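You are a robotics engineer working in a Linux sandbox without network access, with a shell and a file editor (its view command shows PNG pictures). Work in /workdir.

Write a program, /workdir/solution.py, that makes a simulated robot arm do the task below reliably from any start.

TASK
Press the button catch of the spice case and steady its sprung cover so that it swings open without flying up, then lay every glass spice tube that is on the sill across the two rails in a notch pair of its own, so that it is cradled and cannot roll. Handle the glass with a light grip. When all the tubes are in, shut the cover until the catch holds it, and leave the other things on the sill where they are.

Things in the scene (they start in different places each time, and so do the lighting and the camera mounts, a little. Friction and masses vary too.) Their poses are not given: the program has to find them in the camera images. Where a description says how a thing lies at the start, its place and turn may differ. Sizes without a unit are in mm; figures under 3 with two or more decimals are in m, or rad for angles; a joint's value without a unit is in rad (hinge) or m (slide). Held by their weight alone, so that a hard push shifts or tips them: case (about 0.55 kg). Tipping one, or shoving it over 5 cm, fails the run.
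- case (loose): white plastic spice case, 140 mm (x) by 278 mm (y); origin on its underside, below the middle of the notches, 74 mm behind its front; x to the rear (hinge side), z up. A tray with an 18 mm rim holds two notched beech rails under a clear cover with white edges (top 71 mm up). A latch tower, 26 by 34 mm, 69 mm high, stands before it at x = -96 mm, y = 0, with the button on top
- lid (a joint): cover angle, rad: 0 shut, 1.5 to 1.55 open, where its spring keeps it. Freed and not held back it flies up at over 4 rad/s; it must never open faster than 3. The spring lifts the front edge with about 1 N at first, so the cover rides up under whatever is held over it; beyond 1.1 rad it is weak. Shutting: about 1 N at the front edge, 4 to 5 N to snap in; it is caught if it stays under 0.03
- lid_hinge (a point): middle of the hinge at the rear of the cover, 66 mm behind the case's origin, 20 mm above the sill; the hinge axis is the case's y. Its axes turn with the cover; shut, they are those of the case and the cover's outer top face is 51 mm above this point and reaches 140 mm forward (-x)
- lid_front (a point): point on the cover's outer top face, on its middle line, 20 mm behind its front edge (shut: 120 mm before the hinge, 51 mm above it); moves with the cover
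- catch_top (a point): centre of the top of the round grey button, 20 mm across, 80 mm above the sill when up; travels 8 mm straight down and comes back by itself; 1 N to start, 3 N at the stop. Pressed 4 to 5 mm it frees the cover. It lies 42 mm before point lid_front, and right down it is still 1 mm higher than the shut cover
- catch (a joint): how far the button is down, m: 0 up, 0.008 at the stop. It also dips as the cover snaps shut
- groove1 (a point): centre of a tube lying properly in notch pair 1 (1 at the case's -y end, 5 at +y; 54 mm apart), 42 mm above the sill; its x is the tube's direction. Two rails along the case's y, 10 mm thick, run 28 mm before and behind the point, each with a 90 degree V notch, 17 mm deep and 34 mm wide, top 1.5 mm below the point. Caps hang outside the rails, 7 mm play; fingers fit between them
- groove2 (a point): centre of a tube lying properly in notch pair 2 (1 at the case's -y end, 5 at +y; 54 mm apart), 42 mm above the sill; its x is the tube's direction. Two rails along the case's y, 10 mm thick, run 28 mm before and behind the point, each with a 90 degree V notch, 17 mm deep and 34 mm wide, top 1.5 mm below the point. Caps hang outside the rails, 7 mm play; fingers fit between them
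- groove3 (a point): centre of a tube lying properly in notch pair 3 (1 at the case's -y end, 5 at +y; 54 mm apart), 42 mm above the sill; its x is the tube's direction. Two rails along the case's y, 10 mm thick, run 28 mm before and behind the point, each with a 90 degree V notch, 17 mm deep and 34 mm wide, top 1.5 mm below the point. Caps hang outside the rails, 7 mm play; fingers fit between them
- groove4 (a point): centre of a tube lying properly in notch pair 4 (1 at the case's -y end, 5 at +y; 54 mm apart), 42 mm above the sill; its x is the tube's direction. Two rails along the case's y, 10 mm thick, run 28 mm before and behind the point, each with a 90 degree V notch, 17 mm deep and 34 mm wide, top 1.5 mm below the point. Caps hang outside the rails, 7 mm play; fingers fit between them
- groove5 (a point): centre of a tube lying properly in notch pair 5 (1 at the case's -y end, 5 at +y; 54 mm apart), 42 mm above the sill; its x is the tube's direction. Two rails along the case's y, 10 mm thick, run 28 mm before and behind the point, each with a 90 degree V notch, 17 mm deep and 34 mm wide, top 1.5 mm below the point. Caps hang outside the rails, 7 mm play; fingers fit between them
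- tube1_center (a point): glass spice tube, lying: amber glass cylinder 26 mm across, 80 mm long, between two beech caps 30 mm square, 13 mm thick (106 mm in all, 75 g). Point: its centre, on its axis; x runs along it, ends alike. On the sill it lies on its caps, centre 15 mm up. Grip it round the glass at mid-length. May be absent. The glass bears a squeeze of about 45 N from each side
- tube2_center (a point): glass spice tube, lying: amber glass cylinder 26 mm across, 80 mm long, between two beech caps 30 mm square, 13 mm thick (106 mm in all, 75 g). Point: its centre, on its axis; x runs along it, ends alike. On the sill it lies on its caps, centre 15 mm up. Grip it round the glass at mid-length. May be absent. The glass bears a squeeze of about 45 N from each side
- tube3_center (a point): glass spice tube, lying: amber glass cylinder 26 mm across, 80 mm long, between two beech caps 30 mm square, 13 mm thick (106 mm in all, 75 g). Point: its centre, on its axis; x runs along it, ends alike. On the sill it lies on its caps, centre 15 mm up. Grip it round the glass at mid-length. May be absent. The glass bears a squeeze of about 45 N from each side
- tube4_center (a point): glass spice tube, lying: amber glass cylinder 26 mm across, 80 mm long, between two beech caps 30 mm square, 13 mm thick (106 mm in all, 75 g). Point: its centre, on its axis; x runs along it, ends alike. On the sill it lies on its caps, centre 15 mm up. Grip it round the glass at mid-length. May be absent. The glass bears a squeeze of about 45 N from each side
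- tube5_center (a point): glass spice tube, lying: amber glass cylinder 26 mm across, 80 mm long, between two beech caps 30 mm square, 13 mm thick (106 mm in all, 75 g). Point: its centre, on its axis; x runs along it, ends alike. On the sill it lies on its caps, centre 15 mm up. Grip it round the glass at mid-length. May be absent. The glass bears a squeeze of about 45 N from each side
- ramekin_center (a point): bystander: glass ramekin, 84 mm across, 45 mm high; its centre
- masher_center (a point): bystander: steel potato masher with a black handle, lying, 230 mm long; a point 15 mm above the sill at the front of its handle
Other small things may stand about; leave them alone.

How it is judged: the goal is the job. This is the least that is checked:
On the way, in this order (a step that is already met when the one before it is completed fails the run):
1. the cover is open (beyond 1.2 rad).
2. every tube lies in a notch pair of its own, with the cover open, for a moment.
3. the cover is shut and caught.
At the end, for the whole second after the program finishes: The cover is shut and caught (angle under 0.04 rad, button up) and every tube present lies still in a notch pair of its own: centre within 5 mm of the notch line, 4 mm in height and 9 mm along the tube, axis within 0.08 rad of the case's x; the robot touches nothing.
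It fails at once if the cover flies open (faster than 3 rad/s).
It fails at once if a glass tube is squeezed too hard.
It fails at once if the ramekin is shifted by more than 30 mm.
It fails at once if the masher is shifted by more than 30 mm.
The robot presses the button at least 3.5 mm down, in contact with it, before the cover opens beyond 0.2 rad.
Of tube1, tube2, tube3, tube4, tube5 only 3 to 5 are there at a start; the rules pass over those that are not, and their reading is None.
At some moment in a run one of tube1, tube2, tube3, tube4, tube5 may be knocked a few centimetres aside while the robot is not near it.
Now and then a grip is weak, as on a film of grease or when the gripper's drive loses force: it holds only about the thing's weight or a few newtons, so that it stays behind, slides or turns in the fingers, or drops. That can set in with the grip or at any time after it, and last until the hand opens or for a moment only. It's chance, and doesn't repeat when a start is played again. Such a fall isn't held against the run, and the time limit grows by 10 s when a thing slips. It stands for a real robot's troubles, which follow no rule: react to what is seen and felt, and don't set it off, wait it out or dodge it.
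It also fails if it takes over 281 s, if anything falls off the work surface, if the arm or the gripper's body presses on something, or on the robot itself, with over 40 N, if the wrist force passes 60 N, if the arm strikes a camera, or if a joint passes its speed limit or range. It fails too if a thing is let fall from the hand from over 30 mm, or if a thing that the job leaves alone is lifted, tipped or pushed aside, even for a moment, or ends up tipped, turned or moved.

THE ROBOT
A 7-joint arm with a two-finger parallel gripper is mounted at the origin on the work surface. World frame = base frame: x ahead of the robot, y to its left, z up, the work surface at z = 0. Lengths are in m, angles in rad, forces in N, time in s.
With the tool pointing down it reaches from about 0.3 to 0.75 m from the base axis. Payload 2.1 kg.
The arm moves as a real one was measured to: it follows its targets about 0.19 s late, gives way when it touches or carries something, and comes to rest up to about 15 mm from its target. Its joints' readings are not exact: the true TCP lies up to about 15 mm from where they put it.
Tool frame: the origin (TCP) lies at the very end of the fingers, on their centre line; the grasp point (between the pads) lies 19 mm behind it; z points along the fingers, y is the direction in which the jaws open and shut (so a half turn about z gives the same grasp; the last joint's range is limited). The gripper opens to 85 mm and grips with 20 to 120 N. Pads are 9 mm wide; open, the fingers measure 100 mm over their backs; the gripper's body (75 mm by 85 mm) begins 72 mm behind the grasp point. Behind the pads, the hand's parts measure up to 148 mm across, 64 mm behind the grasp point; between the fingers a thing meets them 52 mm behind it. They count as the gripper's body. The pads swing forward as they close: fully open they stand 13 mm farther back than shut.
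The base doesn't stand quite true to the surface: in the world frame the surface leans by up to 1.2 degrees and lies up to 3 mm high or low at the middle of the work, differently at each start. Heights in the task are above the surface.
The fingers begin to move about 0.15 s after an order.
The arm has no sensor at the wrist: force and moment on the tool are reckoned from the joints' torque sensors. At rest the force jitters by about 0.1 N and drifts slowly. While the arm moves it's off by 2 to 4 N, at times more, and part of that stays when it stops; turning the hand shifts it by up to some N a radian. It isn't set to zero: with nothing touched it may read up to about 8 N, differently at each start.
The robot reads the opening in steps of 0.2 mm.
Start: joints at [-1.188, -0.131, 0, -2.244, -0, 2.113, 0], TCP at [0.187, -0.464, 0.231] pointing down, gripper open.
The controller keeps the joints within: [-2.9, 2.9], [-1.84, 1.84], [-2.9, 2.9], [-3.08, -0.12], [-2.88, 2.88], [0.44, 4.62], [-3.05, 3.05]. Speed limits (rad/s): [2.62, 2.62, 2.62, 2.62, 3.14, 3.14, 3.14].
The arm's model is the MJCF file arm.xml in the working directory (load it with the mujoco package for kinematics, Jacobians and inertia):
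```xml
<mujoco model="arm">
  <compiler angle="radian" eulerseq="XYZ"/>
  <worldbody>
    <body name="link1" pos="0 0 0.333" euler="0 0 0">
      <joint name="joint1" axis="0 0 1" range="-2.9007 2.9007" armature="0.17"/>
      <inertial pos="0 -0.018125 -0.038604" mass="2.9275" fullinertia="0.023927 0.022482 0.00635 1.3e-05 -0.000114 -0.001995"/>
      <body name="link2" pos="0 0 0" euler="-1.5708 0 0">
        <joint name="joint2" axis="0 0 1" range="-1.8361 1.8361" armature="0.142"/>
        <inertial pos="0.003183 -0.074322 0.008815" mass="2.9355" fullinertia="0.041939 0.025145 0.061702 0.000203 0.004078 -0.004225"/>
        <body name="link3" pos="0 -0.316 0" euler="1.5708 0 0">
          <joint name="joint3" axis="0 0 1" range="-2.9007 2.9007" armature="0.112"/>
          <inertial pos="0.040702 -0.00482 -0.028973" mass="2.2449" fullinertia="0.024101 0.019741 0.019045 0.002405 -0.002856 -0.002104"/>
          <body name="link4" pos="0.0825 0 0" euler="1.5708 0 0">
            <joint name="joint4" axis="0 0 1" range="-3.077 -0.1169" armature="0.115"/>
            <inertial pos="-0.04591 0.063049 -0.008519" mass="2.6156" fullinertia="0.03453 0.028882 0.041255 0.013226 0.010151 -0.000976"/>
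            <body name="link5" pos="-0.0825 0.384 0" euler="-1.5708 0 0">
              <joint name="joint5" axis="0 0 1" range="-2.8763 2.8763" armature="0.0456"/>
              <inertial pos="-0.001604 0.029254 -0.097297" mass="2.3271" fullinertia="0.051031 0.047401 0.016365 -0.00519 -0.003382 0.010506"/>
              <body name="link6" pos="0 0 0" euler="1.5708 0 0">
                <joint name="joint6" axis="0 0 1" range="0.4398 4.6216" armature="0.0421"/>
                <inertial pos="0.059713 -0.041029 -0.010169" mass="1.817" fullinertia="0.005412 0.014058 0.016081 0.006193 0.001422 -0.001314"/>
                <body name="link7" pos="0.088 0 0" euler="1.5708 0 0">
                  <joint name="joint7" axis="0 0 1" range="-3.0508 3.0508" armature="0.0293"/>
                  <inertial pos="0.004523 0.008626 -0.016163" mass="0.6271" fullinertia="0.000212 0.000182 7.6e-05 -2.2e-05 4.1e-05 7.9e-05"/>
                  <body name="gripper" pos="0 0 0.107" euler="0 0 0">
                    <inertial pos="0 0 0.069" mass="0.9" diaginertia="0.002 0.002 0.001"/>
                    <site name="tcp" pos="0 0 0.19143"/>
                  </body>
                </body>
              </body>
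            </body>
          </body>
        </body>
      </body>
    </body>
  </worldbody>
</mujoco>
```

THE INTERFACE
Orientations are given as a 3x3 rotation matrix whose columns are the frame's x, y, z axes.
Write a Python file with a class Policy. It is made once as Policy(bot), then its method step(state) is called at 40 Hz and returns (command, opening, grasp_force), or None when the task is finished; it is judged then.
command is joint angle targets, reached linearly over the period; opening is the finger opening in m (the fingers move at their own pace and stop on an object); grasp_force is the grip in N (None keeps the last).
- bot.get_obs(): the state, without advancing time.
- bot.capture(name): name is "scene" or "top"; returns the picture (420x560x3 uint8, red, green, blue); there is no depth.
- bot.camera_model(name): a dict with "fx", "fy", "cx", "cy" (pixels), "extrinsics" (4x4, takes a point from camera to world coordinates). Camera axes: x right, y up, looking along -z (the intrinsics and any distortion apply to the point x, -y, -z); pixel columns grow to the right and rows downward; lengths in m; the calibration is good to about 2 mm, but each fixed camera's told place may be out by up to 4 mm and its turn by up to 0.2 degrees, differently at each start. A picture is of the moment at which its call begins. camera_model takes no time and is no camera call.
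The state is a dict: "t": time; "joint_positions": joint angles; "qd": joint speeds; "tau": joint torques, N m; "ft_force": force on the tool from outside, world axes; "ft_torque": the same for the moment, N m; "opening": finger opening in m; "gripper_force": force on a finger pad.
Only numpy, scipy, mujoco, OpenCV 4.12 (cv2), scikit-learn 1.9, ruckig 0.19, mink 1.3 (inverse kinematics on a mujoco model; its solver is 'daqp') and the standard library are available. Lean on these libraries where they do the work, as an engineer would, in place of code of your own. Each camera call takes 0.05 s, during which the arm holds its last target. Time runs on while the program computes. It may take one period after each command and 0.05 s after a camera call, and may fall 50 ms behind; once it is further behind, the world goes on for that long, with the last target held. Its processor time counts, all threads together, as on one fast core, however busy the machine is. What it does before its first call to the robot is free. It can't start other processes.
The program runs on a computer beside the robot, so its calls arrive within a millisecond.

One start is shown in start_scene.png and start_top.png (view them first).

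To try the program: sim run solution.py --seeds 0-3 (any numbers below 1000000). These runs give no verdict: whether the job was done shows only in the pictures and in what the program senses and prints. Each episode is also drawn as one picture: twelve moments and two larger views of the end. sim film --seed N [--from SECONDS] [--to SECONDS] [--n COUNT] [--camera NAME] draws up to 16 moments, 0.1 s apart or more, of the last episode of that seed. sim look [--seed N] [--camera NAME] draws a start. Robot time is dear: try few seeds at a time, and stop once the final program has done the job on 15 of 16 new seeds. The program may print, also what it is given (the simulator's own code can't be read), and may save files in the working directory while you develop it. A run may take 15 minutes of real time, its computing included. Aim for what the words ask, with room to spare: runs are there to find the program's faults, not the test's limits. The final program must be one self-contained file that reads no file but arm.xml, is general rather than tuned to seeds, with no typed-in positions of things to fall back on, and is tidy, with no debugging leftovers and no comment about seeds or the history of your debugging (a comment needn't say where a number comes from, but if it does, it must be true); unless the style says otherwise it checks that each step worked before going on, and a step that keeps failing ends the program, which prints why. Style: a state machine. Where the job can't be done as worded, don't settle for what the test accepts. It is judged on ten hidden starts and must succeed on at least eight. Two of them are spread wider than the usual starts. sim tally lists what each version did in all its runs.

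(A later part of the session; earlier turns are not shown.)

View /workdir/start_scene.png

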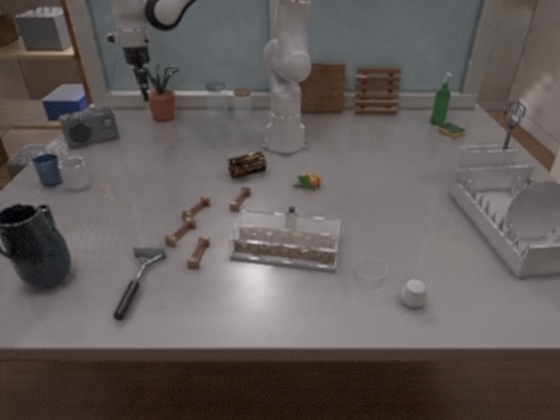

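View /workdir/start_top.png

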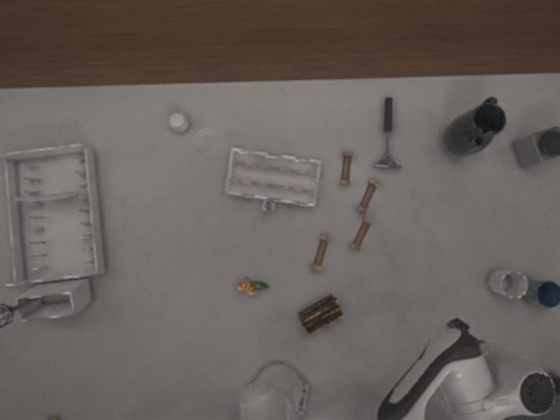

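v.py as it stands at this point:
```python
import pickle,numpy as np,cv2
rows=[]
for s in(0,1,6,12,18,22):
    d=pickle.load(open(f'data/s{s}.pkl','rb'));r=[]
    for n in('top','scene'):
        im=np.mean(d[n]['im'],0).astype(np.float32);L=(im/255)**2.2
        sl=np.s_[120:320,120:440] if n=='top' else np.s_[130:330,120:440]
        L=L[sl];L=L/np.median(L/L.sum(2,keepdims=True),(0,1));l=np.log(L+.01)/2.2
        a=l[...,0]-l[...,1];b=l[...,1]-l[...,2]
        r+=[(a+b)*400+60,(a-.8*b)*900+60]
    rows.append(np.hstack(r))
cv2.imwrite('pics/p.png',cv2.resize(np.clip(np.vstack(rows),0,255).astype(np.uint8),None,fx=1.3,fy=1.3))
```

```bash
cd /workdir; cat > part1.py <<'E'
"""Open the spice case, lay the glass tubes in its notches and shut it again.

A state machine (see Policy) on top of three layers: model-based vision on the two fixed
cameras, a hand-eye calibration made at the start of each run, and a joint tracking loop.
Units are m, rad, N and s.
"""
from collections import Counter
from dataclasses import dataclass

import cv2
import mink
import mujoco
import numpy as np
from scipy import ndimage
from scipy.optimize import least_squares
from scipy.spatial.transform import Rotation

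cv2.setNumThreads(1)

DT = 0.025
UP = np.array([0.0, 0.0, 1.0])
CAMERAS = ("top", "scene")

# The case, in its own frame.
NOTCH_Y = 0.054 * np.arange(-2, 3)
GROOVE_Z = 0.042
RAIL_X, RAIL_HALF_THICK, RAIL_HALF_LENGTH, RAIL_TOP = 0.028, 0.005, 0.130, 0.0405
NOTCH_DEPTH = 0.017
CASE_FRONT, CASE_REAR, CASE_HALF_WIDTH = -0.074, 0.066, 0.139
RIM_TOP, TRAY_FLOOR = 0.018, 0.004
HINGE = np.array([0.066, 0.0, 0.020])
COVER_HEIGHT, COVER_REACH, COVER_OPEN = 0.051, 0.140, 1.525
BUTTON = np.array([-0.096, 0.0, 0.080])
BUTTON_TRAVEL = 0.008

# A tube.
GLASS_RADIUS, GLASS_HALF, CAP_HALF, TUBE_HALF = 0.013, 0.040, 0.015, 0.053

# The dark parts of one half of the open hand: half thickness and (y, z) outline in the
# tool frame, in mm, fitted to pictures of it.
HAND_PARTS = (
    (8.7, ((0, -145.9), (34, -144.9), (41.3, -122.8), (21.7, -96.4), (12.4, -90.7), (0, -93.2))),
    (4.1, ((37, -130), (63, -134.2), (65.4, -121.8), (55.2, -112), (38.8, -127.9))),
    (11.7, ((56.7, -134.3), (66.5, -132.9), (73.2, -80.9), (61.8, -82.4))),
    (15.7, ((6.9, -115.9), (16.5, -127.1), (49.2, -83.2), (42.1, -79.2))),
    (9.7, ((42.1, -81.8), (73.3, -84.8), (72.2, -78.5), (54.1, -72.9), (44.5, -70.1))),
    (7.3, ((48.7, -75), (55.5, -74.6), (54.2, -38.9), (46.4, -37.7))),
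)
HAND_MARK = np.array([0.0, 0.0, -0.09])


# ---------------------------------------------------------------------------- geometry

def turn(yaw, pitch=0.0):
    """Frame whose x axis has this heading and rises by pitch."""
    c, s, cp, sp = np.cos(yaw), np.sin(yaw), np.cos(pitch), np.sin(pitch)
    return np.array([[c * cp, -s, -c * sp], [s * cp, c, -s * sp], [sp, 0.0, cp]])


def fold(angle):
    """The angle modulo a half turn, in [-pi/2, pi/2)."""
    return (angle + np.pi / 2) % np.pi - np.pi / 2


def box(xs, ys, zs):
    return np.array([(x, y, z) for x in xs for y in ys for z in zs])


def cylinder(radius, ends):
    """Corner points of a cylinder about z."""
    angles = np.arange(16) * np.pi / 8
    return np.array([(radius * np.cos(a), radius * np.sin(a), z) for a in angles for z in ends])


def rail_teeth():
    """The two rails as convex pieces, each reaching from one notch bottom to the next."""
    bottom = RAIL_TOP - NOTCH_DEPTH
    cuts = [-RAIL_HALF_LENGTH, *NOTCH_Y, RAIL_HALF_LENGTH]
    teeth = []
    for x in (-RAIL_X, RAIL_X):
        xs = (x - RAIL_HALF_THICK, x + RAIL_HALF_THICK)
        for i in range(6):
            low, high = cuts[i], cuts[i + 1]
            top = (low + NOTCH_DEPTH * (i > 0), high - NOTCH_DEPTH * (i < 5))
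            teeth.append(np.vstack([box(xs, (low, high), (TRAY_FLOOR, bottom)),
                                    box(xs, top, (RAIL_TOP,))]))
    return teeth


def cover_point(reach, angle, height=COVER_HEIGHT, y=0.0):
    """Case coordinates of the cover's point that, shut, lies before and above the hinge."""
    c, s = np.cos(angle), np.sin(angle)
    return HINGE + (height * s - reach * c, y, height * c + reach * s)


RAILS = rail_teeth()
GLASS = cylinder(GLASS_RADIUS, (-GLASS_HALF, GLASS_HALF))[:, ::-1]
CAPS = [box((s * GLASS_HALF, s * TUBE_HALF), (-CAP_HALF, CAP_HALF), (-CAP_HALF, CAP_HALF))
        for s in (-1, 1)]
LINKAGE = [1e-3 * np.array([(x, side * y, z) for y, z in outline for x in (-half, half)])
           for half, outline in HAND_PARTS for side in (-1, 1)]
HAND_BASE = cylinder(0.036, (-0.192, -0.146))
WRIST = cylinder(0.055, (-0.33, -0.195))


@dataclass
class Sill:
    """The work surface: its height under MIDDLE and its slopes along x and y."""
    plane: np.ndarray
    MIDDLE = np.array([0.5, 0.0])

    def height(self, point):
        return self.plane[0] + (point[..., :2] - self.MIDDLE) @ self.plane[1:]

    def frame(self, yaw):
        return Rotation.from_rotvec([self.plane[2], -self.plane[1], 0]).as_matrix() @ turn(yaw)


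class Case:
    def __init__(self, sill, pose):
        self.pose = np.array(pose)
        self.yaw = pose[2]
        self.origin = np.r_[pose[:2], sill.height(self.pose)]
        self.axes = sill.frame(self.yaw)

    def world(self, local):
        return self.origin + np.asarray(local) @ self.axes.T

    def local(self, world):
        return (world - self.origin) @ self.axes

    def rails(self):
        return [self.world(tooth) for tooth in RAILS]


@dataclass(eq=False)
class Tube:
    centre: np.ndarray
    yaw: float
    pitch: float = 0.0

    def world(self, local):
        return self.centre + np.asarray(local) @ turn(self.yaw, self.pitch).T

    def solids(self):
        return [self.world(part) for part in (GLASS, *CAPS)]


# ------------------------------------------------------------------------------ vision

class Camera:
    def __init__(self, model, correction=np.zeros(6)):
        """correction: a shift and a rotation vector added to the told pose."""
        self.model = model
        told = np.asarray(model["extrinsics"])
        self.position = told[:3, 3] + correction[:3]
        self.axes = Rotation.from_rotvec(correction[3:]).as_matrix() @ told[:3, :3]
        self.focal = np.array([-model["fx"], model["fy"]])
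        self.centre = np.array([model["cx"], model["cy"]])

    def project(self, points):
        local = (points - self.position) @ self.axes
        return self.centre + self.focal * local[..., :2] / local[..., 2:]

    def sample(self, image, points):
        """The image's values at a two-dimensional array of world points."""
        pixels = self.project(points).astype(np.float32)
        return cv2.remap(image, pixels, None, cv2.INTER_LINEAR, borderMode=cv2.BORDER_REPLICATE)


class View:
    """A picture as brightness and as two colour ratios, which shadows hardly change."""

    def __init__(self, camera, frames):
        self.camera = camera
        rgb = np.mean(frames, axis=0, dtype=np.float32)
        self.grey = rgb.mean(axis=2)
        log = np.log(rgb + 8)
        chroma = log[..., :2] - log[..., 1:]
        middle = camera.project(np.r_[Sill.MIDDLE, 0]).astype(int)
        sill = chroma[middle[1] - 60:middle[1] + 60:3, middle[0] - 150:middle[0] + 150:3]
        self.chroma = chroma - np.median(sill, axis=(0, 1))
        self.warmth = self.chroma.sum(axis=2)


class Window:
    """The part of a view round some solids, in which convex solids can be drawn."""
    FINE = 6
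    BLUR = 0.9

    def __init__(self, view, solids, margin):
        self.camera = view.camera
        pixels = self.camera.project(np.vstack(solids))
        size = np.array(view.grey.shape[::-1])
        self.corner = np.clip(pixels.min(axis=0).astype(int) - margin, 0, size - 8)
        end = np.clip(pixels.max(axis=0).astype(int) + margin + 1, self.corner + 8, size)
        self.slice = np.s_[self.corner[1]:end[1], self.corner[0]:end[0]]
        self.size = end - self.corner

    def draw(self, solids, shift=0.0, shades=None):
        """How much of each pixel the solids cover, blurred as by the lens."""
        canvas = np.zeros(self.size[::-1] * self.FINE, np.uint8)
        for i, solid in enumerate(solids):
            pixels = (self.camera.project(solid) + shift - self.corner + 0.5) * self.FINE - 0.5
            hull = cv2.convexHull(np.round(pixels * 16).astype(np.int32))
            cv2.fillConvexPoly(canvas, hull, 255 if shades is None else shades[i], cv2.LINE_8, 4)
        coarse = cv2.resize(canvas, tuple(self.size), interpolation=cv2.INTER_AREA)
        return cv2.GaussianBlur(coarse.astype(np.float32) / 255, (0, 0), self.BLUR)

    def near(self, solids, pixels, shift=0.0):
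        kernel = np.ones((2 * pixels + 1,) * 2, np.uint8)
        return cv2.dilate(self.draw(solids, shift), kernel) > 0.3

    def draw_tube(self, tube):
        """Cover of the visible glass and of the visible caps."""
        solids = tube.solids()
        order = np.argsort([-np.linalg.norm(s.mean(axis=0) - self.camera.position) for s in solids])
        whole = self.draw(solids)
        glass = self.draw([solids[i] for i in order], shades=[255 * int(i == 0) for i in order])
        return glass, whole - glass


def refine(residual, start, steps, rounds=6):
    """Gauss-Newton with differences wide enough to bridge the drawing's pixel steps."""
    x, steps = np.array(start, float), np.asarray(steps)
    for _ in range(rounds):
        slopes = np.array([residual(x + d) - residual(x - d) for d in np.diag(steps)]).T / 2
        move = np.clip(np.linalg.lstsq(slopes, -residual(x), rcond=None)[0], -5, 5)
        x += move * steps
        if np.abs(move).max() < 0.08:
            break
    return x


def soften(error, scale):
    """Residuals whose squares add up to the Cauchy loss."""
    return np.sign(error) * np.sqrt(np.log1p((error / scale) ** 2))


def paint(layers, observed):
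    """Colour the layers and a ground so as to match the pixels: colours and what is left."""
    basis = np.column_stack([*layers, np.ones(len(observed))]).astype(float)
    weight = np.ones(len(observed))
    for _ in range(2):
        weighted = basis.T * weight
        colours = np.linalg.solve(weighted @ basis + 1e-3 * np.eye(len(weighted)), weighted @ observed)
        error = observed - basis @ colours
        weight = 1 / (1 + (error ** 2).sum(axis=1) / 0.03 ** 2)
    return colours, error


def locate_hand(view, empty, position, axes):
    """Pixel of HAND_MARK, from the open hand's outline against the empty view, or None."""
    linkage = [position + part @ axes.T for part in LINKAGE]
    hand = linkage + [position + HAND_BASE @ axes.T]
    reach = 12
    window = Window(view, linkage, reach + 4)
    seen, ground = view.grey[window.slice], empty.grey[window.slice]
    wrist = [position + WRIST @ axes.T]

    def pixels(shift):
        return window.near(linkage, 3, shift) & ~window.near(wrist, 1, shift)

    rows, columns = np.nonzero(pixels(0.0))
    cover = window.draw(hand)[rows, columns]
    shifts = np.mgrid[-reach:reach + 1, -reach:reach + 1].reshape(2, -1).T
    index = (np.clip(rows + shifts[:, 1:], 0, seen.shape[0] - 1),
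             np.clip(columns + shifts[:, :1], 0, seen.shape[1] - 1))
    dark = np.minimum(np.median(seen[index][:, cover > 0.8], axis=1), 0.42 * np.median(ground))
    expected = np.sqrt(ground[index] ** 2 * (1 - cover) + dark[:, None] ** 2 * cover)
    best = np.minimum(np.abs(seen[index] - expected), 40).mean(axis=1).argmin()
    mask = pixels(shifts[best])

    def residual(x):
        alpha = window.draw(hand, x[:2])[mask]
        return soften(seen[mask] - np.sqrt((ground[mask] * x[3]) ** 2 * (1 - alpha) + x[2] ** 2 * alpha), 8)

    x = refine(residual, [*shifts[best], dark[best], 1.0], [0.3, 0.3, 3, 0.03])
    if abs(x[2]) > 0.6 * np.median(ground) or np.mean(residual(x) ** 2) > 1.6:
        return None
    return view.camera.project(position + axes @ HAND_MARK) + x[:2]


class Plan:
    """The top view's warmth resampled on a level grid, for searching with templates."""
    CELL = 0.003
    XS = np.arange(0.18, 0.92, CELL)
    YS = np.arange(-0.62, 0.62, CELL)

    def __init__(self, view, height):
        points = np.stack(np.meshgrid(self.XS, self.YS, [height], indexing="ij"), axis=-1)[:, :, 0]
        self.warmth = view.camera.sample(view.warmth, points)

    def search(self, level, terms, yaws, radius):
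        """Best score and its yaw for each cell. terms(along, across) gives pairs of regions
        that should be warm and should not; the score is that of the worst pair."""
        image = np.clip(self.warmth / level, 0, 1)
        cells = int(radius / self.CELL)
        x, y = np.mgrid[-cells:cells + 1, -cells:cells + 1] * self.CELL
        scores = []
        for yaw in yaws:
            c, s = np.cos(yaw), np.sin(yaw)
            kernels = [warm / warm.sum() - cold / cold.sum() for warm, cold in terms(c * x + s * y, c * y - s * x)]
            scores.append(np.min([cv2.filter2D(image, -1, k.astype(np.float32)) for k in kernels], axis=0))
        return np.max(scores, axis=0), yaws[np.argmax(scores, axis=0)]

    def point(self, cell):
        return np.array([self.XS[cell[0]], self.YS[cell[1]]])


def find_case(top, sill):
    """The case, by its pair of rails, or None. Its front is taken to face the robot."""
    def terms(x, y):
        span = np.abs(y) < RAIL_HALF_LENGTH
        offsets = [np.abs(x - side * RAIL_X) for side in (-1, 1)]
        return [(span & (d < 0.005), span & (d > 0.013) & (d < 0.022)) for d in offsets]

    plan = Plan(top, 0.035)
    score, yaws = plan.search(0.08, terms, np.arange(-0.9, 0.91, 0.05), 0.14)
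    cell = np.unravel_index(score.argmax(), score.shape)
    if score[cell] < 0.25:
        return None
    case = Case(sill, [*plan.point(cell), yaws[cell]])
    for _ in range(2):
        case = fit_case(top, sill, case, [])
    return case


def fit_case(top, sill, case, tubes):
    """Refine the case's pose on the parts of the rails that no tube hides."""
    window = Window(top, case.rails(), 6)
    mask = window.near(case.rails(), 4) & ~window.near([s for t in tubes for s in t.solids()], 1)
    observed = top.warmth[window.slice][mask, None]

    def residual(pose):
        error = paint([window.draw(Case(sill, pose).rails())[mask]], observed)[1]
        return np.r_[soften(error.ravel(), 0.03), (pose - case.pose) / (0.004, 0.004, 0.03)]

    return Case(sill, refine(residual, case.pose, [0.001, 0.001, 0.008]))


class TubePatch:
    """The pixels of one view round a tube, to compare poses of that tube with."""

    def __init__(self, view, tube, others, case):
        self.window = window = Window(view, tube.solids(), 6)
        hidden = [solid for other in others for solid in other.solids()]
        self.mask = window.near(tube.solids(), 3) & ~window.near(hidden, 1)
        self.rails = window.draw(case.rails())[self.mask]
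        self.observed = view.chroma[window.slice][self.mask]

    def match(self, tube):
        glass, caps = (layer[self.mask] for layer in self.window.draw_tube(tube))
        return paint([glass, caps, self.rails * (1 - glass - caps)], self.observed)

    def residual(self, tube):
        return soften(self.match(tube)[1].ravel(), 0.03)


def support(local, others):
    """Height of the case, or of the sill beside it, at points in the case's frame."""
    x, y = local[..., 0], np.abs(local[..., 1])
    inset = np.minimum(np.minimum(x - CASE_FRONT, CASE_REAR - x), CASE_HALF_WIDTH - y)
    height = np.where(inset > 0.004, TRAY_FLOOR, np.where(inset > 0, RIM_TOP, 0.0))
    from_notch = np.abs(y[..., None] - NOTCH_Y).min(axis=-1)
    rail = RAIL_TOP - np.maximum(NOTCH_DEPTH - from_notch, 0)
    height = np.where((np.abs(np.abs(x) - RAIL_X) < RAIL_HALF_THICK) & (y < RAIL_HALF_LENGTH), rail, height)
    for notch in others:
        off = local[..., 1] - NOTCH_Y[notch]
        top = GROOVE_Z + np.sqrt(np.maximum(GLASS_RADIUS ** 2 - off ** 2, 0))
        height = np.where((np.abs(off) < GLASS_RADIUS) & (np.abs(x) < TUBE_HALF), top, height)
    return height


def rest(tube, case, filled):
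    """The tube at the height and pitch at which it would lie on whatever is under it."""
    along = np.linspace(-TUBE_HALF, TUBE_HALF, 37)[:, None]
    across = np.linspace(-1, 1, 11) * 0.9 * GLASS_RADIUS
    belly = np.where(np.abs(along) > GLASS_HALF, CAP_HALF, np.sqrt(GLASS_RADIUS ** 2 - across ** 2))
    axes = turn(tube.yaw - case.yaw)
    centre = case.local(tube.centre)
    points = centre + along[..., None] * axes[:, 0] + across[:, None] * axes[:, 1]
    lowest = (support(points, filled) + belly).max(axis=1)
    slopes = np.linspace(-0.7, 0.7, 57)
    heights = (lowest - slopes[:, None] * along.T).max(axis=1)
    best = (heights + 1e-3 * np.abs(slopes)).argmin()
    return Tube(case.world([*centre[:2], heights[best]]), tube.yaw, np.arctan(slopes[best]))


def fit_tube(top, tube, others, case):
    """Refine a tube's place and heading in the top view; height and pitch are kept."""
    patch = TubePatch(top, tube, others, case)

    def posed(x):
        return Tube(np.r_[x[:2], tube.centre[2]], x[2], tube.pitch)

    return posed(refine(lambda x: patch.residual(posed(x)), [*tube.centre[:2], tube.yaw], [0.001, 0.001, 0.025]))


def tube_guesses(top):
    """Warm bars of a tube's size with nothing warm beside their middle, best first."""
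    def terms(x, y):
        x, side = np.abs(x), y
        body = (x < TUBE_HALF) & (np.abs(y) < 0.011)
        return [(body, (x < 0.018) & (np.abs(side - s * 0.024) < 0.004)) for s in (-1, 1)]

    plan = Plan(top, 0.025)
    score, yaws = plan.search(0.2, terms, np.arange(24) * np.pi / 24, 0.056)
    peaks = np.argwhere((score > 0.4) & (score == ndimage.maximum_filter(score, 9)))
    peaks = sorted(map(tuple, peaks), key=lambda cell: -score[cell])
    return [(Tube(np.r_[plan.point(cell), 0.025], yaws[cell]), score[cell]) for cell in peaks]
E
cat > t1.py <<'E'
import pickle,time;from part1 import *
np.set_printoptions(precision=3,suppress=True,linewidth=200)
ims=[]
for s in range(24):
    d=pickle.load(open(f'data/s{s}.pkl','rb'));top=View(Camera(d['top']['m']),d['top']['im']);sill=Sill(np.zeros(3))
    t0=time.time();case=find_case(top,sill);t1=time.time();G=tube_guesses(top);t2=time.time()
    print(s,case.pose,'%.2f %.2f'%(t1-t0,t2-t1))
    im=cv2.resize(d['top']['im'][0][...,::-1],None,fx=1,fy=1)
    for g,sc in G:
        g=rest(g,case,[]);t=fit_tube(top,g,[],case);t=fit_tube(top,t,[],case);P=TubePatch(top,t,[],case);c,e=P.match(t)
        if s<8 or sc<.8:print('   %.2f'%sc,case.local(t.centre),np.round(t.centre-g.centre,3)[:2],'%.2f'%fold(t.yaw-case.yaw),c[0],c[1],c[3],'%.3f %.2f'%(e.std(),1-(e**2).sum()/((P.observed-P.observed.mean(0))**2).sum()))
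E
python t1.py
```

```text
0 [ 0.481  0.203 -0.195] 0.34 0.19
   0.94 [ 0.201 -0.558  0.015] [ 0.    -0.004] 1.14 [0.167 0.07 ] [0.123 0.097] [0.014 0.005] 0.024 0.81
   0.94 [ 0.008 -0.552  0.015] [-0.002  0.   ] -0.79 [0.166 0.07 ] [0.121 0.098] [0.01  0.004] 0.016 0.92
   0.93 [ 0.117 -0.46   0.015] [ 0.    -0.002] -0.89 [0.163 0.07 ] [0.125 0.101] [0.013 0.005] 0.014 0.94
   0.92 [ 0.241 -0.449  0.015] [ 0.003 -0.001] 1.36 [0.157 0.066] [0.12  0.094] [0.016 0.003] 0.026 0.77
   0.92 [-0.034  0.28   0.015] [0.001 0.003] 0.03 [0.168 0.069] [0.119 0.092] [0.012 0.005] 0.015 0.93
   0.56 [ 0.177 -0.505  0.015] [-0.    -0.004] -0.44 [0.017 0.018] [0.17  0.091] [0.032 0.016] 0.045 0.33
   0.42 [-0.167 -0.396  0.015] [-0.045  0.02 ] -0.35 [0.081 0.055] [-0.012 -0.03 ] [0.127 0.095] 0.086 0.13
   0.40 [-0.197 -0.349  0.015] [-0.01  -0.039] -1.31 [0.053 0.069] [-0.036 -0.015] [0.137 0.087] 0.087 0.12
1 [0.536 0.1   0.18 ] 0.33 0.19
   0.93 [ 0.041 -0.409  0.015] [ 0.002 -0.002] -1.47 [0.153 0.079] [0.105 0.134] [0.01  0.006] 0.020 0.88
   0.93 [-0.149 -0.32   0.015] [-0.001 -0.002] -0.55 [0.141 0.066] [0.093 0.125] [0.008 0.005] 0.019 0.87
   0.92 [-0.108 -0.508  0.015] [ 0.002 -0.003] 0.61 [0.148 0.07 ] [0.096 0.126] [0.008 0.006] 0.020 0.86
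   0.92 [0.11  0.193 0.015] [0.001 0.003] -0.04 [0.131 0.062] [0.099 0.123] [0.005 0.004] 0.018 0.87
   0.91 [-0.093 -0.23   0.015] [ 0.003 -0.003] -0.62 [0.14  0.067] [0.095 0.128] [0.009 0.007] 0.020 0.86
   0.54 [-0.029  0.009  0.054] [-0.001  0.001] 1.56 [0.062 0.046] [0.047 0.034] [-0.019  0.033] 0.012 0.78
   0.53 [-0.029  0.026  0.056] [-0.001 -0.001] 1.56 [0.06  0.044] [0.054 0.041] [-0.019  0.033] 0.013 0.78
   0.53 [ 0.025 -0.058  0.054] [-0.002 -0.002] 1.57 [0.062 0.048] [0.052 0.041] [-0.02   0.034] 0.013 0.78
   0.52 [0.025 0.013 0.054] [-0.002 -0.001] -1.56 [0.059 0.047] [0.046 0.036] [-0.019  0.033] 0.012 0.79
   0.51 [0.025 0.078 0.056] [-0.002 -0.003] 1.56 [0.06  0.048] [0.048 0.037] [-0.02   0.029] 0.012 0.79
   0.50 [-0.225  0.042  0.015] [-0.005 -0.017] 1.11 [0.168 0.321] [-0.034 -0.025] [0.002 0.024] 0.106 0.44
   0.49 [-0.029  0.077  0.056] [-0.001 -0.002] 1.57 [0.055 0.046] [0.052 0.04 ] [-0.019  0.029] 0.012 0.77
   0.44 [-0.227  0.017  0.015] [0.001 0.021] 1.39 [0.048 0.354] [0.028 0.056] [0.005 0.013] 0.105 0.46
   0.43 [0.046 0.155 0.038] [-0.001 -0.008] 1.08 [0.007 0.005] [0.06  0.072] [-0.     0.015] 0.035 0.26
   0.41 [-0.36  -0.135  0.015] [-0.022 -0.039] 0.90 [0.122 0.113] [-0.072 -0.061] [0.078 0.059] 0.075 0.32
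2 [ 0.566  0.163 -0.165] 0.30 0.19
   0.95 [ 0.155 -0.393  0.015] [ 0.003 -0.002] -0.38 [0.192 0.101] [0.088 0.134] [0.008 0.007] 0.018 0.92
   0.94 [-0.089 -0.474  0.015] [ 0.002 -0.003] -0.22 [0.202 0.107] [0.084 0.129] [0.011 0.009] 0.018 0.92
   0.94 [ 0.065 -0.534  0.015] [ 0.002 -0.003] -0.28 [0.2   0.106] [0.096 0.133] [0.008 0.006] 0.017 0.93
   0.93 [ 0.026 -0.455  0.015] [ 0.004 -0.003] -0.09 [0.202 0.107] [0.087 0.132] [0.013 0.011] 0.020 0.91
   0.92 [-0.023  0.213  0.015] [-0.     0.004] -0.27 [0.204 0.108] [0.089 0.13 ] [0.008 0.007] 0.016 0.94
   0.71 [-0.031 -0.465  0.015] [ 0.    -0.001] 0.38 [0.099 0.099] [0.183 0.075] [0.028 0.021] 0.057 0.31
   0.57 [ 0.024 -0.491  0.015] [-0.001  0.001] -1.09 [0.011 0.002] [0.183 0.088] [0.045 0.037] 0.061 0.22
   0.52 [ 0.073 -0.498  0.015] [ 0.005 -0.008] -1.18 [-0.013 -0.015] [0.215 0.125] [0.043 0.035] 0.054 0.43
   0.51 [-0.011 -0.502  0.015] [-0.004  0.001] -0.52 [0.004 0.019] [0.171 0.155] [0.021 0.017] 0.050 0.36
   0.47 [-0.236 -0.111  0.015] [-0.003 -0.025] 1.49 [0.156 0.323] [-0.038 -0.031] [0.004 0.035] 0.110 0.39
   0.45 [-0.303 -0.326  0.015] [0.034 0.001] 0.18 [0.12 0.13] [-0.059 -0.059] [0.054 0.051] 0.068 0.39
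   0.45 [ 0.092 -0.419  0.015] [0.006 0.   ] 0.94 [-0.016 -0.01 ] [0.18  0.162] [0.028 0.023] 0.049 0.42
   0.42 [-0.263 -0.366  0.015] [-0.042  0.021] -0.46 [0.066 0.068] [-0.013 -0.038] [0.114 0.121] 0.086 0.13
   0.42 [-0.232 -0.134  0.015] [-0.005  0.023] -1.21 [0.023 0.363] [-0.008  0.009] [0.008 0.024] 0.105 0.44
   0.40 [-0.301 -0.326  0.015] [-0.01  -0.044] 1.52 [0.095 0.11 ] [-0.04  -0.052] [0.088 0.084] 0.081 0.22
3 [0.56  0.015 0.03 ] 0.30 0.19
   0.94 [-0.068 -0.416  0.015] [ 0.001 -0.002] -0.43 [0.173 0.079] [0.097 0.118] [0.009 0.005] 0.017 0.92
   0.93 [0.062 0.315 0.015] [ 0.003 -0.   ] -1.11 [0.169 0.075] [0.102 0.126] [0.01  0.006] 0.016 0.93
   0.93 [-0.149 -0.22   0.015] [ 0.001 -0.001] 0.54 [0.182 0.082] [0.103 0.126] [0.012 0.006] 0.014 0.95
   0.93 [ 0.08  -0.304  0.015] [ 0.001 -0.003] 0.01 [0.163 0.072] [0.107 0.126] [0.01  0.005] 0.017 0.91
   0.91 [-0.065 -0.253  0.015] [ 0.001 -0.001] 0.65 [0.179 0.081] [0.103 0.122] [0.011 0.005] 0.013 0.95
   0.53 [-0.091 -0.224  0.015] [ 0.002 -0.   ] -0.33 [-0.013 -0.013] [0.165 0.065] [0.054 0.032] 0.053 0.25
   0.46 [-0.246  0.083  0.015] [-0.004 -0.022] 1.28 [0.171 0.329] [-0.03  -0.029] [0.005 0.03 ] 0.108 0.43
   0.43 [-0.246  0.059  0.015] [-0.003  0.023] -1.41 [0.044 0.353] [-0.008  0.001] [0.009 0.021] 0.108 0.43
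   0.43 [-0.324 -0.163  0.015] [-0.044  0.012] -0.56 [0.086 0.084] [-0.026 -0.056] [0.126 0.112] 0.095 0.15
   0.42 [-0.352 -0.111  0.015] [-0.02  -0.039] 1.14 [0.117 0.115] [-0.079 -0.072] [0.09  0.072] 0.089 0.24
   0.41 [-0.369 -0.2    0.015] [-0.031  0.013] 0.66 [-0.029 -0.027] [0.123 0.144] [0.058 0.043] 0.110 0.00
4 [ 0.566  0.189 -0.171] 0.32 0.19
   0.95 [-0.111  0.233  0.015] [0.    0.004] -1.45 [0.174 0.067] [0.113 0.109] [0.009 0.003] 0.018 0.91
   0.95 [ 0.049 -0.414  0.015] [ 0. -0.] -1.43 [0.167 0.066] [0.11  0.104] [0.01  0.001] 0.014 0.94
   0.94 [ 0.055 -0.644  0.015] [ 0.    -0.003] -0.34 [0.176 0.073] [0.113 0.105] [0.008 0.003] 0.016 0.93
   0.93 [ 0.143 -0.5    0.015] [ 0.001 -0.002] 0.84 [0.175 0.076] [0.109 0.102] [ 0.009 -0.002] 0.014 0.94
   0.92 [ 0.058 -0.297  0.015] [ 0.002 -0.001] -0.65 [0.169 0.071] [0.12  0.109] [0.01  0.003] 0.013 0.94
   0.59 [ 0.065 -0.353  0.015] [ 0.003 -0.006] 1.09 [0.032 0.02 ] [0.179 0.077] [0.028 0.013] 0.047 0.28
   0.48 [-0.238 -0.132  0.015] [-0.    -0.019] -1.36 [0.155 0.303] [-0.107  0.092] [0.006 0.022] 0.114 0.36
   0.43 [-0.233 -0.16   0.015] [-0.007  0.025] -1.25 [0.049 0.35 ] [-0.     0.019] [0.006 0.018] 0.104 0.45
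   0.42 [-0.301 -0.353  0.015] [-0.017 -0.043] 1.56 [0.098 0.092] [-0.045 -0.047] [0.122 0.088] 0.094 0.17
   0.41 [-0.268 -0.404  0.015] [0.007 0.042] 1.41 [0.128 0.106] [-0.08  -0.061] [0.097 0.067] 0.084 0.29
   0.41 [-0.27  -0.396  0.015] [-0.043  0.02 ] -0.43 [0.09  0.065] [-0.005 -0.025] [0.133 0.1  ] 0.092 0.14
   0.40 [ 0.085 -0.486  0.015] [ 0.003 -0.   ] -0.84 [-0.016 -0.007] [0.192 0.113] [0.026 0.011] 0.039 0.52
   0.40 [-0.246 -0.159  0.015] [0.017 0.01 ] 0.67 [0.116 0.221] [-0.002 -0.026] [0.002 0.02 ] 0.114 0.20
5 [ 0.492  0.196 -0.089] 0.31 0.19
   0.87 [0.11  0.16  0.015] [0.001 0.002] -0.75 [0.13  0.055] [0.093 0.113] [0.006 0.005] 0.017 0.87
   0.86 [-0.002 -0.651  0.015] [-0.    -0.003] -0.25 [0.128 0.052] [0.077 0.104] [0.004 0.003] 0.015 0.89
   0.86 [-0.014 -0.273  0.015] [-0.002 -0.001] 0.33 [0.121 0.048] [0.084 0.111] [0.01  0.008] 0.013 0.91
   0.85 [ 0.069 -0.57   0.015] [ 0.    -0.004] -1.53 [0.117 0.049] [0.085 0.113] [0.006 0.003] 0.017 0.86
   0.84 [ 0.029 -0.407  0.015] [0.002 0.   ] 1.09 [0.119 0.047] [0.083 0.108] [0.008 0.005] 0.013 0.91
   0.61 [ 0.054 -0.623  0.015] [0.002 0.007] 1.11 [0.056 0.05 ] [0.106 0.046] [0.013 0.007] 0.039 0.25
   0.48 [-0.173 -0.117  0.015] [-0.002 -0.023] 1.42 [0.17  0.334] [-0.049 -0.015] [0.004 0.032] 0.121 0.39
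   0.42 [-0.167 -0.141  0.015] [0.004 0.021] -1.45 [0.037 0.404] [0.016 0.05 ] [0.005 0.016] 0.111 0.50
   0.42 [-0.255 -0.325  0.015] [-0.018 -0.038] 1.28 [0.112 0.109] [-0.077 -0.068] [0.088 0.07 ] 0.079 0.28
   0.41 [-0.221 -0.375  0.015] [-0.043  0.018] -0.31 [0.095 0.083] [-0.07  -0.077] [0.11  0.093] 0.084 0.22
   0.41 [-0.223 -0.386  0.015] [0.008 0.037] 1.27 [0.115 0.124] [-0.064 -0.042] [0.083 0.061] 0.086 0.25
6 [ 0.628 -0.004 -0.048] 0.31 0.19
   0.87 [-0.206 -0.139  0.015] [ 0.002 -0.002] -0.41 [0.133 0.052] [0.092 0.088] [0.009 0.004] 0.010 0.95
   0.86 [-0.059 -0.241  0.015] [-0.001  0.001] -1.16 [0.128 0.049] [0.088 0.087] [0.009 0.004] 0.010 0.95
   0.85 [-0.16  -0.329  0.015] [-0.001 -0.002] -0.97 [0.124 0.048] [0.088 0.087] [0.007 0.004] 0.011 0.93
   0.47 [-0.324  0.077  0.015] [-0.004 -0.02 ] 1.44 [0.165 0.27 ] [-0.042 -0.014] [0.005 0.027] 0.088 0.46
   0.41 [-0.322  0.059  0.015] [0.004 0.025] -1.47 [0.095 0.31 ] [-0.019  0.026] [0.007 0.014] 0.088 0.47
7 [ 0.524  0.098 -0.161] 0.30 0.19
   0.94 [ 0.1   -0.3    0.015] [-0.001  0.001] -0.72 [0.173 0.073] [0.122 0.139] [0.012 0.006] 0.016 0.93
   0.94 [-0.042 -0.449  0.015] [-0.  0.] -1.52 [0.177 0.073] [0.12  0.136] [0.011 0.006] 0.015 0.94
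   0.92 [ 0.003 -0.346  0.015] [ 0.001 -0.002] -1.30 [0.173 0.072] [0.105 0.124] [0.014 0.008] 0.015 0.93
   0.58 [-0.016 -0.398  0.015] [ 0.001 -0.002] 0.50 [0.083 0.072] [0.09  0.043] [0.025 0.016] 0.056 0.16
   0.52 [ 0.033 -0.296  0.015] [ 0.003 -0.008] 0.45 [-0.009 -0.003] [0.182 0.119] [0.036 0.023] 0.043 0.44
   0.48 [-0.212 -0.045  0.015] [-0.007 -0.021] 1.46 [0.169 0.327] [-0.031 -0.029] [0.004 0.029] 0.104 0.43
   0.42 [-0.207 -0.062  0.015] [0.004 0.024] -1.40 [0.08  0.381] [-0.02  0.02] [0.008 0.014] 0.100 0.50
   0.42 [-0.271 -0.253  0.015] [-0.015 -0.04 ] -1.42 [0.06  0.088] [0.006 0.026] [0.122 0.097] 0.093 0.12
   0.41 [-0.236 -0.293  0.015] [-0.038  0.029] -0.73 [0.058 0.062] [-0.035 -0.013] [0.132 0.114] 0.086 0.11
8 [ 0.529  0.147 -0.078] 0.31 0.19
   0.45 [-0.214 -0.067  0.015] [-0.005 -0.022] 1.39 [0.146 0.299] [-0.035 -0.018] [0.005 0.028] 0.111 0.35
   0.44 [-0.21  -0.09   0.015] [0.004 0.021] -1.46 [0.064 0.378] [-0.018  0.032] [0.005 0.013] 0.098 0.51
   0.42 [-0.285 -0.272  0.015] [-0.008 -0.037] -1.09 [0.061 0.063] [-0.021 -0.016] [0.089 0.083] 0.085 0.07
   0.42 [-0.272 -0.351  0.015] [0.011 0.024] 1.29 [0.092 0.091] [0.004 0.021] [0.073 0.059] 0.086 0.12
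   0.42 [-0.269 -0.322  0.015] [-0.043  0.023] -0.57 [0.061 0.059] [-0.    -0.032] [0.12  0.112] 0.081 0.13
9 [0.572 0.124 0.109] 0.31 0.19
   0.65 [-0.075 -0.471  0.015] [-0.006  0.001] -1.23 [0.046 0.041] [0.205 0.109] [0.027 0.014] 0.053 0.35
   0.45 [-0.256  0.012  0.015] [ 0.001 -0.019] 1.45 [0.158 0.293] [-0.061  0.109] [0.005 0.027] 0.126 0.29
   0.44 [-0.26  -0.024  0.015] [-0.005  0.023] -1.49 [0.038 0.395] [-0.002  0.006] [0.009 0.024] 0.111 0.45
   0.43 [-0.383 -0.187  0.015] [0.031 0.003] -0.10 [0.142 0.139] [-0.057 -0.052] [0.06  0.046] 0.070 0.42
   0.42 [-0.301 -0.284  0.015] [ 0.015 -0.015] -0.62 [-0.036 -0.024] [0.157 0.114] [0.047 0.031] 0.070 0.18
   0.42 [-0.377 -0.19   0.015] [-0.011 -0.044] 1.33 [0.086 0.098] [-0.052 -0.057] [0.115 0.091] 0.082 0.24
   0.41 [-0.297 -0.29   0.015] [-0.004 -0.002] -0.68 [-0.023 -0.013] [0.172 0.117] [0.035 0.02 ] 0.063 0.22
10 [ 0.604  0.094 -0.144] 0.31 0.18
   0.46 [-0.292 -0.043  0.015] [-0.006 -0.025] 1.50 [0.169 0.257] [-0.033 -0.017] [0.005 0.024] 0.082 0.48
   0.41 [-0.327 -0.317  0.015] [0.016 0.033] 1.19 [0.098 0.071] [-0.036 -0.016] [0.049 0.027] 0.047 0.30
   0.41 [-0.287 -0.061  0.015] [0.003 0.025] -1.42 [0.11  0.304] [-0.02   0.029] [0.006 0.013] 0.083 0.47
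11 [0.5   0.164 0.082] 0.31 0.19
   0.46 [-0.052 -0.557  0.015] [-0. -0.] -1.34 [-0.024 -0.016] [0.2   0.134] [0.037 0.026] 0.048 0.49
   0.46 [-0.2   -0.055  0.015] [-0.004 -0.022] 1.24 [0.161 0.335] [-0.032 -0.032] [0.005 0.033] 0.115 0.41
   0.43 [-0.291 -0.295  0.015] [-0.042  0.022] -0.73 [0.073 0.067] [-0.004 -0.022] [0.129 0.122] 0.091 0.12
   0.43 [-0.202 -0.08   0.015] [-0.006  0.022] -1.47 [0.036 0.376] [-0.007  0.008] [0.009 0.02 ] 0.110 0.46
   0.42 [-0.317 -0.246  0.015] [-0.02  -0.039] 1.09 [0.116 0.116] [-0.074 -0.072] [0.084 0.072] 0.085 0.28
   0.41 [-0.215 -0.073  0.015] [0.019 0.01 ] 0.42 [0.118 0.25 ] [-0.003 -0.028] [0.004 0.02 ] 0.119 0.25
   0.40 [-0.294 -0.315  0.015] [0.02  0.033] 0.89 [0.137 0.145] [-0.068 -0.05 ] [0.067 0.049] 0.083 0.31
12 [ 0.608  0.177 -0.129] 0.31 0.19
   0.47 [-0.282 -0.117  0.015] [-0.002 -0.018] 1.51 [0.165 0.33 ] [-0.042 -0.019] [0.003 0.026] 0.109 0.45
   0.45 [-0.279 -0.14   0.015] [0.001 0.022] -1.38 [0.077 0.363] [-0.005  0.044] [0.007 0.013] 0.106 0.47
   0.44 [ 0.022 -0.039  0.056] [-0.005 -0.004] -1.57 [0.052 0.046] [0.038 0.033] [-0.015  0.006] 0.011 0.78
   0.44 [0.022 0.039 0.055] [-0.004  0.002] -1.57 [0.054 0.047] [0.04  0.036] [-0.014  0.006] 0.012 0.77
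   0.43 [0.022 0.055 0.054] [-0.005 -0.004] 1.57 [0.056 0.049] [0.033 0.028] [-0.015  0.006] 0.012 0.78
   0.42 [-0.357 -0.328  0.015] [-0.019 -0.04 ] 1.32 [0.105 0.105] [-0.066 -0.063] [0.08  0.064] 0.074 0.27
   0.42 [ 0.022 -0.074  0.056] [-0.004  0.001] 1.57 [0.048 0.043] [0.042 0.038] [-0.015  0.006] 0.011 0.76
   0.40 [-0.321 -0.376  0.015] [-0.044  0.013] -0.35 [0.078 0.071] [-0.044 -0.066] [0.108 0.093] 0.075 0.20
13 [0.521 0.195 0.021] 0.31 0.19
   0.79 [-0.018 -0.462  0.015] [-0.001 -0.001] -0.94 [0.105 0.04 ] [0.095 0.101] [0.01  0.006] 0.013 0.89
   0.78 [0.113 0.145 0.015] [0.001 0.002] -1.23 [0.105 0.04 ] [0.095 0.097] [0.009 0.006] 0.013 0.90
   0.75 [ 0.111 -0.406  0.015] [0.002 0.001] 1.04 [0.099 0.036] [0.098 0.099] [0.007 0.004] 0.011 0.92
   0.57 [-0.014 -0.523  0.015] [-0.001  0.001] 1.02 [0.048 0.045] [0.09  0.059] [0.013 0.007] 0.035 0.27
   0.48 [-0.211 -0.096  0.015] [-0.003 -0.024] 1.32 [0.153 0.252] [-0.039 -0.017] [0.007 0.024] 0.088 0.42
   0.44 [-0.315 -0.301  0.015] [ 0.032 -0.002] -0.24 [0.075 0.059] [-0.038 -0.031] [0.051 0.034] 0.037 0.40
   0.40 [-0.316 -0.402  0.015] [-0.021 -0.008] 1.10 [-0.007 -0.003] [0.089 0.072] [0.02 0.01] 0.050 -0.00
14 [0.598 0.223 0.148] 0.31 0.21
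   0.45 [-0.301 -0.07   0.015] [ 0.004 -0.014] -1.34 [0.128 0.225] [-0.049  0.009] [0.007 0.018] 0.141 0.12
   0.43 [-0.309 -0.107  0.015] [-0.004  0.023] -1.54 [0.041 0.406] [-0.008  0.017] [0.009 0.025] 0.116 0.45
   0.43 [0.023 0.062 0.054] [-0.004 -0.004] 1.56 [0.043 0.047] [0.034 0.034] [-0.002  0.016] 0.009 0.80
   0.41 [-0.326 -0.099  0.015] [0.017 0.004] 0.10 [0.102 0.234] [-0.008 -0.023] [0.008 0.025] 0.129 0.18
   0.41 [-0.417 -0.266  0.015] [ 0.005 -0.043] -1.23 [0.1   0.108] [-0.022 -0.019] [0.087 0.085] 0.096 0.12
   0.41 [-0.412 -0.317  0.015] [-0.043  0.022] -0.75 [0.072 0.087] [-0.011 -0.038] [0.131 0.131] 0.097 0.14
   0.40 [-0.459 -0.362  0.015] [-0.028  0.   ] 0.72 [-0.02  -0.017] [0.13  0.159] [0.043 0.038] 0.111 0.01
15 [ 0.533  0.257 -0.181] 0.33 0.19
   0.62 [ 0.117 -0.536  0.015] [ 0.002 -0.001] 1.56 [0.068 0.031] [0.087 0.087] [0.004 0.001] 0.011 0.87
   0.59 [-0.147  0.172  0.015] [-0.001  0.001] 1.15 [0.067 0.029] [0.078 0.08 ] [0.003 0.001] 0.011 0.86
   0.56 [ 0.067 -0.343  0.015] [ 0. -0.] 0.55 [0.063 0.028] [0.084 0.082] [0.005 0.003] 0.009 0.89
   0.50 [-0.19  -0.198  0.015] [-0.002 -0.019] -1.57 [0.137 0.202] [-0.039 -0.01 ] [0.003 0.019] 0.072 0.44
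   0.41 [-0.198 -0.218  0.015] [0.017 0.008] 0.61 [0.101 0.144] [-0.006 -0.021] [0.002 0.013] 0.074 0.27
16 [ 0.638  0.147 -0.06 ] 0.30 0.20
   0.53 [ 0.023 -0.023  0.056] [-0.004 -0.001] -1.55 [0.048 0.06 ] [0.043 0.047] [-0.003  0.005] 0.013 0.78
   0.53 [-0.031 -0.009  0.054] [-0.002  0.004] 1.56 [0.05  0.063] [0.031 0.046] [-0.     0.008] 0.011 0.83
   0.53 [0.022 0.028 0.056] [-0.004  0.001] -1.56 [0.048 0.059] [0.048 0.057] [-0.003  0.005] 0.013 0.79
   0.53 [-0.031  0.012  0.056] [-0.004 -0.006] 1.56 [0.047 0.059] [0.041 0.053] [-0.     0.008] 0.012 0.79
   0.52 [-0.031 -0.047  0.054] [-0.005 -0.001] -1.56 [0.047 0.063] [0.037 0.044] [-0.001  0.007] 0.011 0.82
   0.51 [-0.031 -0.059  0.054] [-0.002  0.005] -1.56 [0.047 0.063] [0.035 0.043] [-0.001  0.007] 0.011 0.82
   0.47 [-0.326 -0.074  0.015] [-0.001 -0.022] 1.38 [0.161 0.304] [-0.032 -0.026] [0.005 0.026] 0.113 0.38
   0.46 [-0.328 -0.372  0.015] [ 0.    -0.005] -0.71 [-0.022 -0.011] [0.155 0.138] [0.042 0.03 ] 0.072 0.16
   0.44 [-0.031  0.069  0.056] [-0.003 -0.009] -1.56 [0.041 0.054] [0.032 0.044] [-0.001  0.005] 0.012 0.74
   0.43 [-0.322 -0.101  0.015] [0.002 0.02 ] -1.48 [0.042 0.357] [0.009 0.045] [0.008 0.016] 0.108 0.44
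   0.42 [-0.414 -0.286  0.015] [-0.011 -0.046] 1.47 [0.105 0.107] [-0.052 -0.058] [0.107 0.087] 0.083 0.25
17 [ 0.552 -0.026 -0.053] 0.32 0.19
   0.58 [ 0.021 -0.297  0.015] [0.009 0.005] 1.40 [0.017 0.006] [0.139 0.044] [0.036 0.022] 0.042 0.23
   0.44 [-0.252  0.114  0.015] [ 0.001 -0.02 ] -1.48 [0.135 0.274] [-0.098  0.056] [0.008 0.023] 0.094 0.41
   0.40 [-0.25   0.09   0.015] [0.004 0.025] -1.50 [0.08 0.32] [-0.011  0.029] [0.006 0.016] 0.089 0.46
18 [ 0.644  0.026 -0.168] 0.31 0.19
   0.61 [-0.06  -0.259  0.015] [-0.004 -0.002] 0.15 [0.023 0.017] [0.16  0.056] [0.045 0.019] 0.052 0.19
   0.46 [-0.34   0.012  0.015] [-0.004 -0.024] 1.49 [0.17  0.319] [-0.032 -0.022] [0.007 0.03 ] 0.108 0.41
   0.43 [-0.368 -0.243  0.015] [-0.042  0.02 ] -0.39 [0.082 0.072] [-0.035 -0.061] [0.13  0.111] 0.091 0.15
   0.42 [-0.335 -0.011  0.015] [-0.003  0.025] -1.21 [0.022 0.351] [-0.004  0.004] [0.012 0.023] 0.107 0.43
   0.42 [-0.37  -0.254  0.015] [0.009 0.04 ] 1.42 [0.126 0.125] [-0.075 -0.062] [0.095 0.071] 0.083 0.31
   0.41 [-0.4   -0.202  0.015] [-0.006 -0.044] -1.42 [0.069 0.096] [-0.015 -0.014] [0.131 0.1  ] 0.092 0.15
19 [ 0.623  0.061 -0.171] 0.30 0.19
   0.47 [-0.375 -0.235  0.015] [0.034 0.001] 0.08 [0.074 0.062] [-0.035 -0.032] [0.039 0.03 ] 0.039 0.37
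   0.45 [-0.31  -0.01   0.015] [ 0.004 -0.016] -1.05 [0.105 0.189] [-0.044  0.001] [0.007 0.016] 0.097 0.20
   0.41 [-0.341 -0.283  0.015] [0.014 0.038] 1.42 [0.081 0.071] [-0.049 -0.042] [0.06  0.045] 0.045 0.38
20 [0.537 0.091 0.01 ] 0.31 0.19
   0.45 [-0.224  0.013  0.015] [ 0.004 -0.014] -1.18 [0.119 0.214] [-0.047  0.006] [0.006 0.016] 0.132 0.12
   0.41 [-0.226 -0.023  0.015] [-0.007  0.023] -1.41 [0.026 0.384] [-0.001  0.011] [0.005 0.021] 0.109 0.45
21 [0.609 0.049 0.051] 0.30 0.19
   0.45 [-0.295  0.067  0.015] [-0.003 -0.026] 1.28 [0.131 0.245] [-0.029 -0.022] [0.005 0.025] 0.083 0.42
   0.43 [-0.38  -0.181  0.015] [-0.046  0.013] -0.58 [0.059 0.055] [-0.008 -0.03 ] [0.09  0.079] 0.063 0.15
   0.42 [-0.406 -0.128  0.015] [-0.02  -0.038] 1.03 [0.086 0.084] [-0.056 -0.049] [0.061 0.047] 0.058 0.30
   0.42 [-0.419 -0.223  0.015] [-0.026  0.008] 0.78 [-0.022 -0.015] [0.086 0.101] [0.042 0.031] 0.076 -0.02
   0.41 [-0.303  0.051  0.015] [0.016 0.014] 0.67 [0.127 0.214] [-0.002 -0.026] [0.003 0.019] 0.081 0.37
22 [ 0.571 -0.025  0.058] 0.30 0.19
   0.61 [ 0.053 -0.283  0.015] [-0.001 -0.003] 0.35 [0.041 0.046] [0.144 0.08 ] [0.017 0.012] 0.041 0.32
   0.50 [-0.076 -0.288  0.015] [ 0.005 -0.003] -0.86 [0.008 0.016] [0.174 0.127] [0.016 0.012] 0.038 0.49
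   0.43 [-0.251  0.144  0.015] [ 0.003 -0.013] -1.34 [0.144 0.255] [-0.081  0.034] [0.008 0.023] 0.145 0.17
   0.43 [-0.255  0.109  0.015] [-0.004  0.023] -1.52 [0.048 0.426] [-0.001  0.033] [0.008 0.019] 0.119 0.47
   0.42 [-0.368 -0.06   0.015] [-0.02  -0.041] 1.15 [0.097 0.095] [-0.067 -0.056] [0.089 0.067] 0.072 0.26
   0.41 [-0.352 -0.136  0.015] [0.003 0.029] 0.95 [0.104 0.101] [-0.004  0.017] [0.078 0.057] 0.088 0.13
   0.40 [-0.34  -0.11   0.015] [-0.041  0.022] -0.71 [0.068 0.066] [-0.022 -0.047] [0.13  0.111] 0.082 0.15
23 [ 0.526  0.226 -0.158] 0.30 0.19
   0.61 [-0.066 -0.589  0.015] [0.002 0.001] -1.32 [0.027 0.025] [0.207 0.084] [0.029 0.022] 0.054 0.34
   0.47 [-0.193 -0.168  0.015] [-0.009 -0.025] 1.42 [0.176 0.323] [-0.023 -0.035] [0.005 0.03 ] 0.111 0.41
   0.44 [-0.186 -0.188  0.015] [0.004 0.026] -1.39 [0.071 0.405] [0.003 0.034] [0.006 0.013] 0.104 0.51
   0.42 [-0.227 -0.424  0.015] [-0.044  0.022] -0.39 [0.09  0.085] [-0.012 -0.052] [0.131 0.12 ] 0.098 0.15
   0.42 [-0.261 -0.38   0.015] [-0.019 -0.041] 1.36 [0.117 0.12 ] [-0.077 -0.079] [0.1   0.082] 0.094 0.24
```

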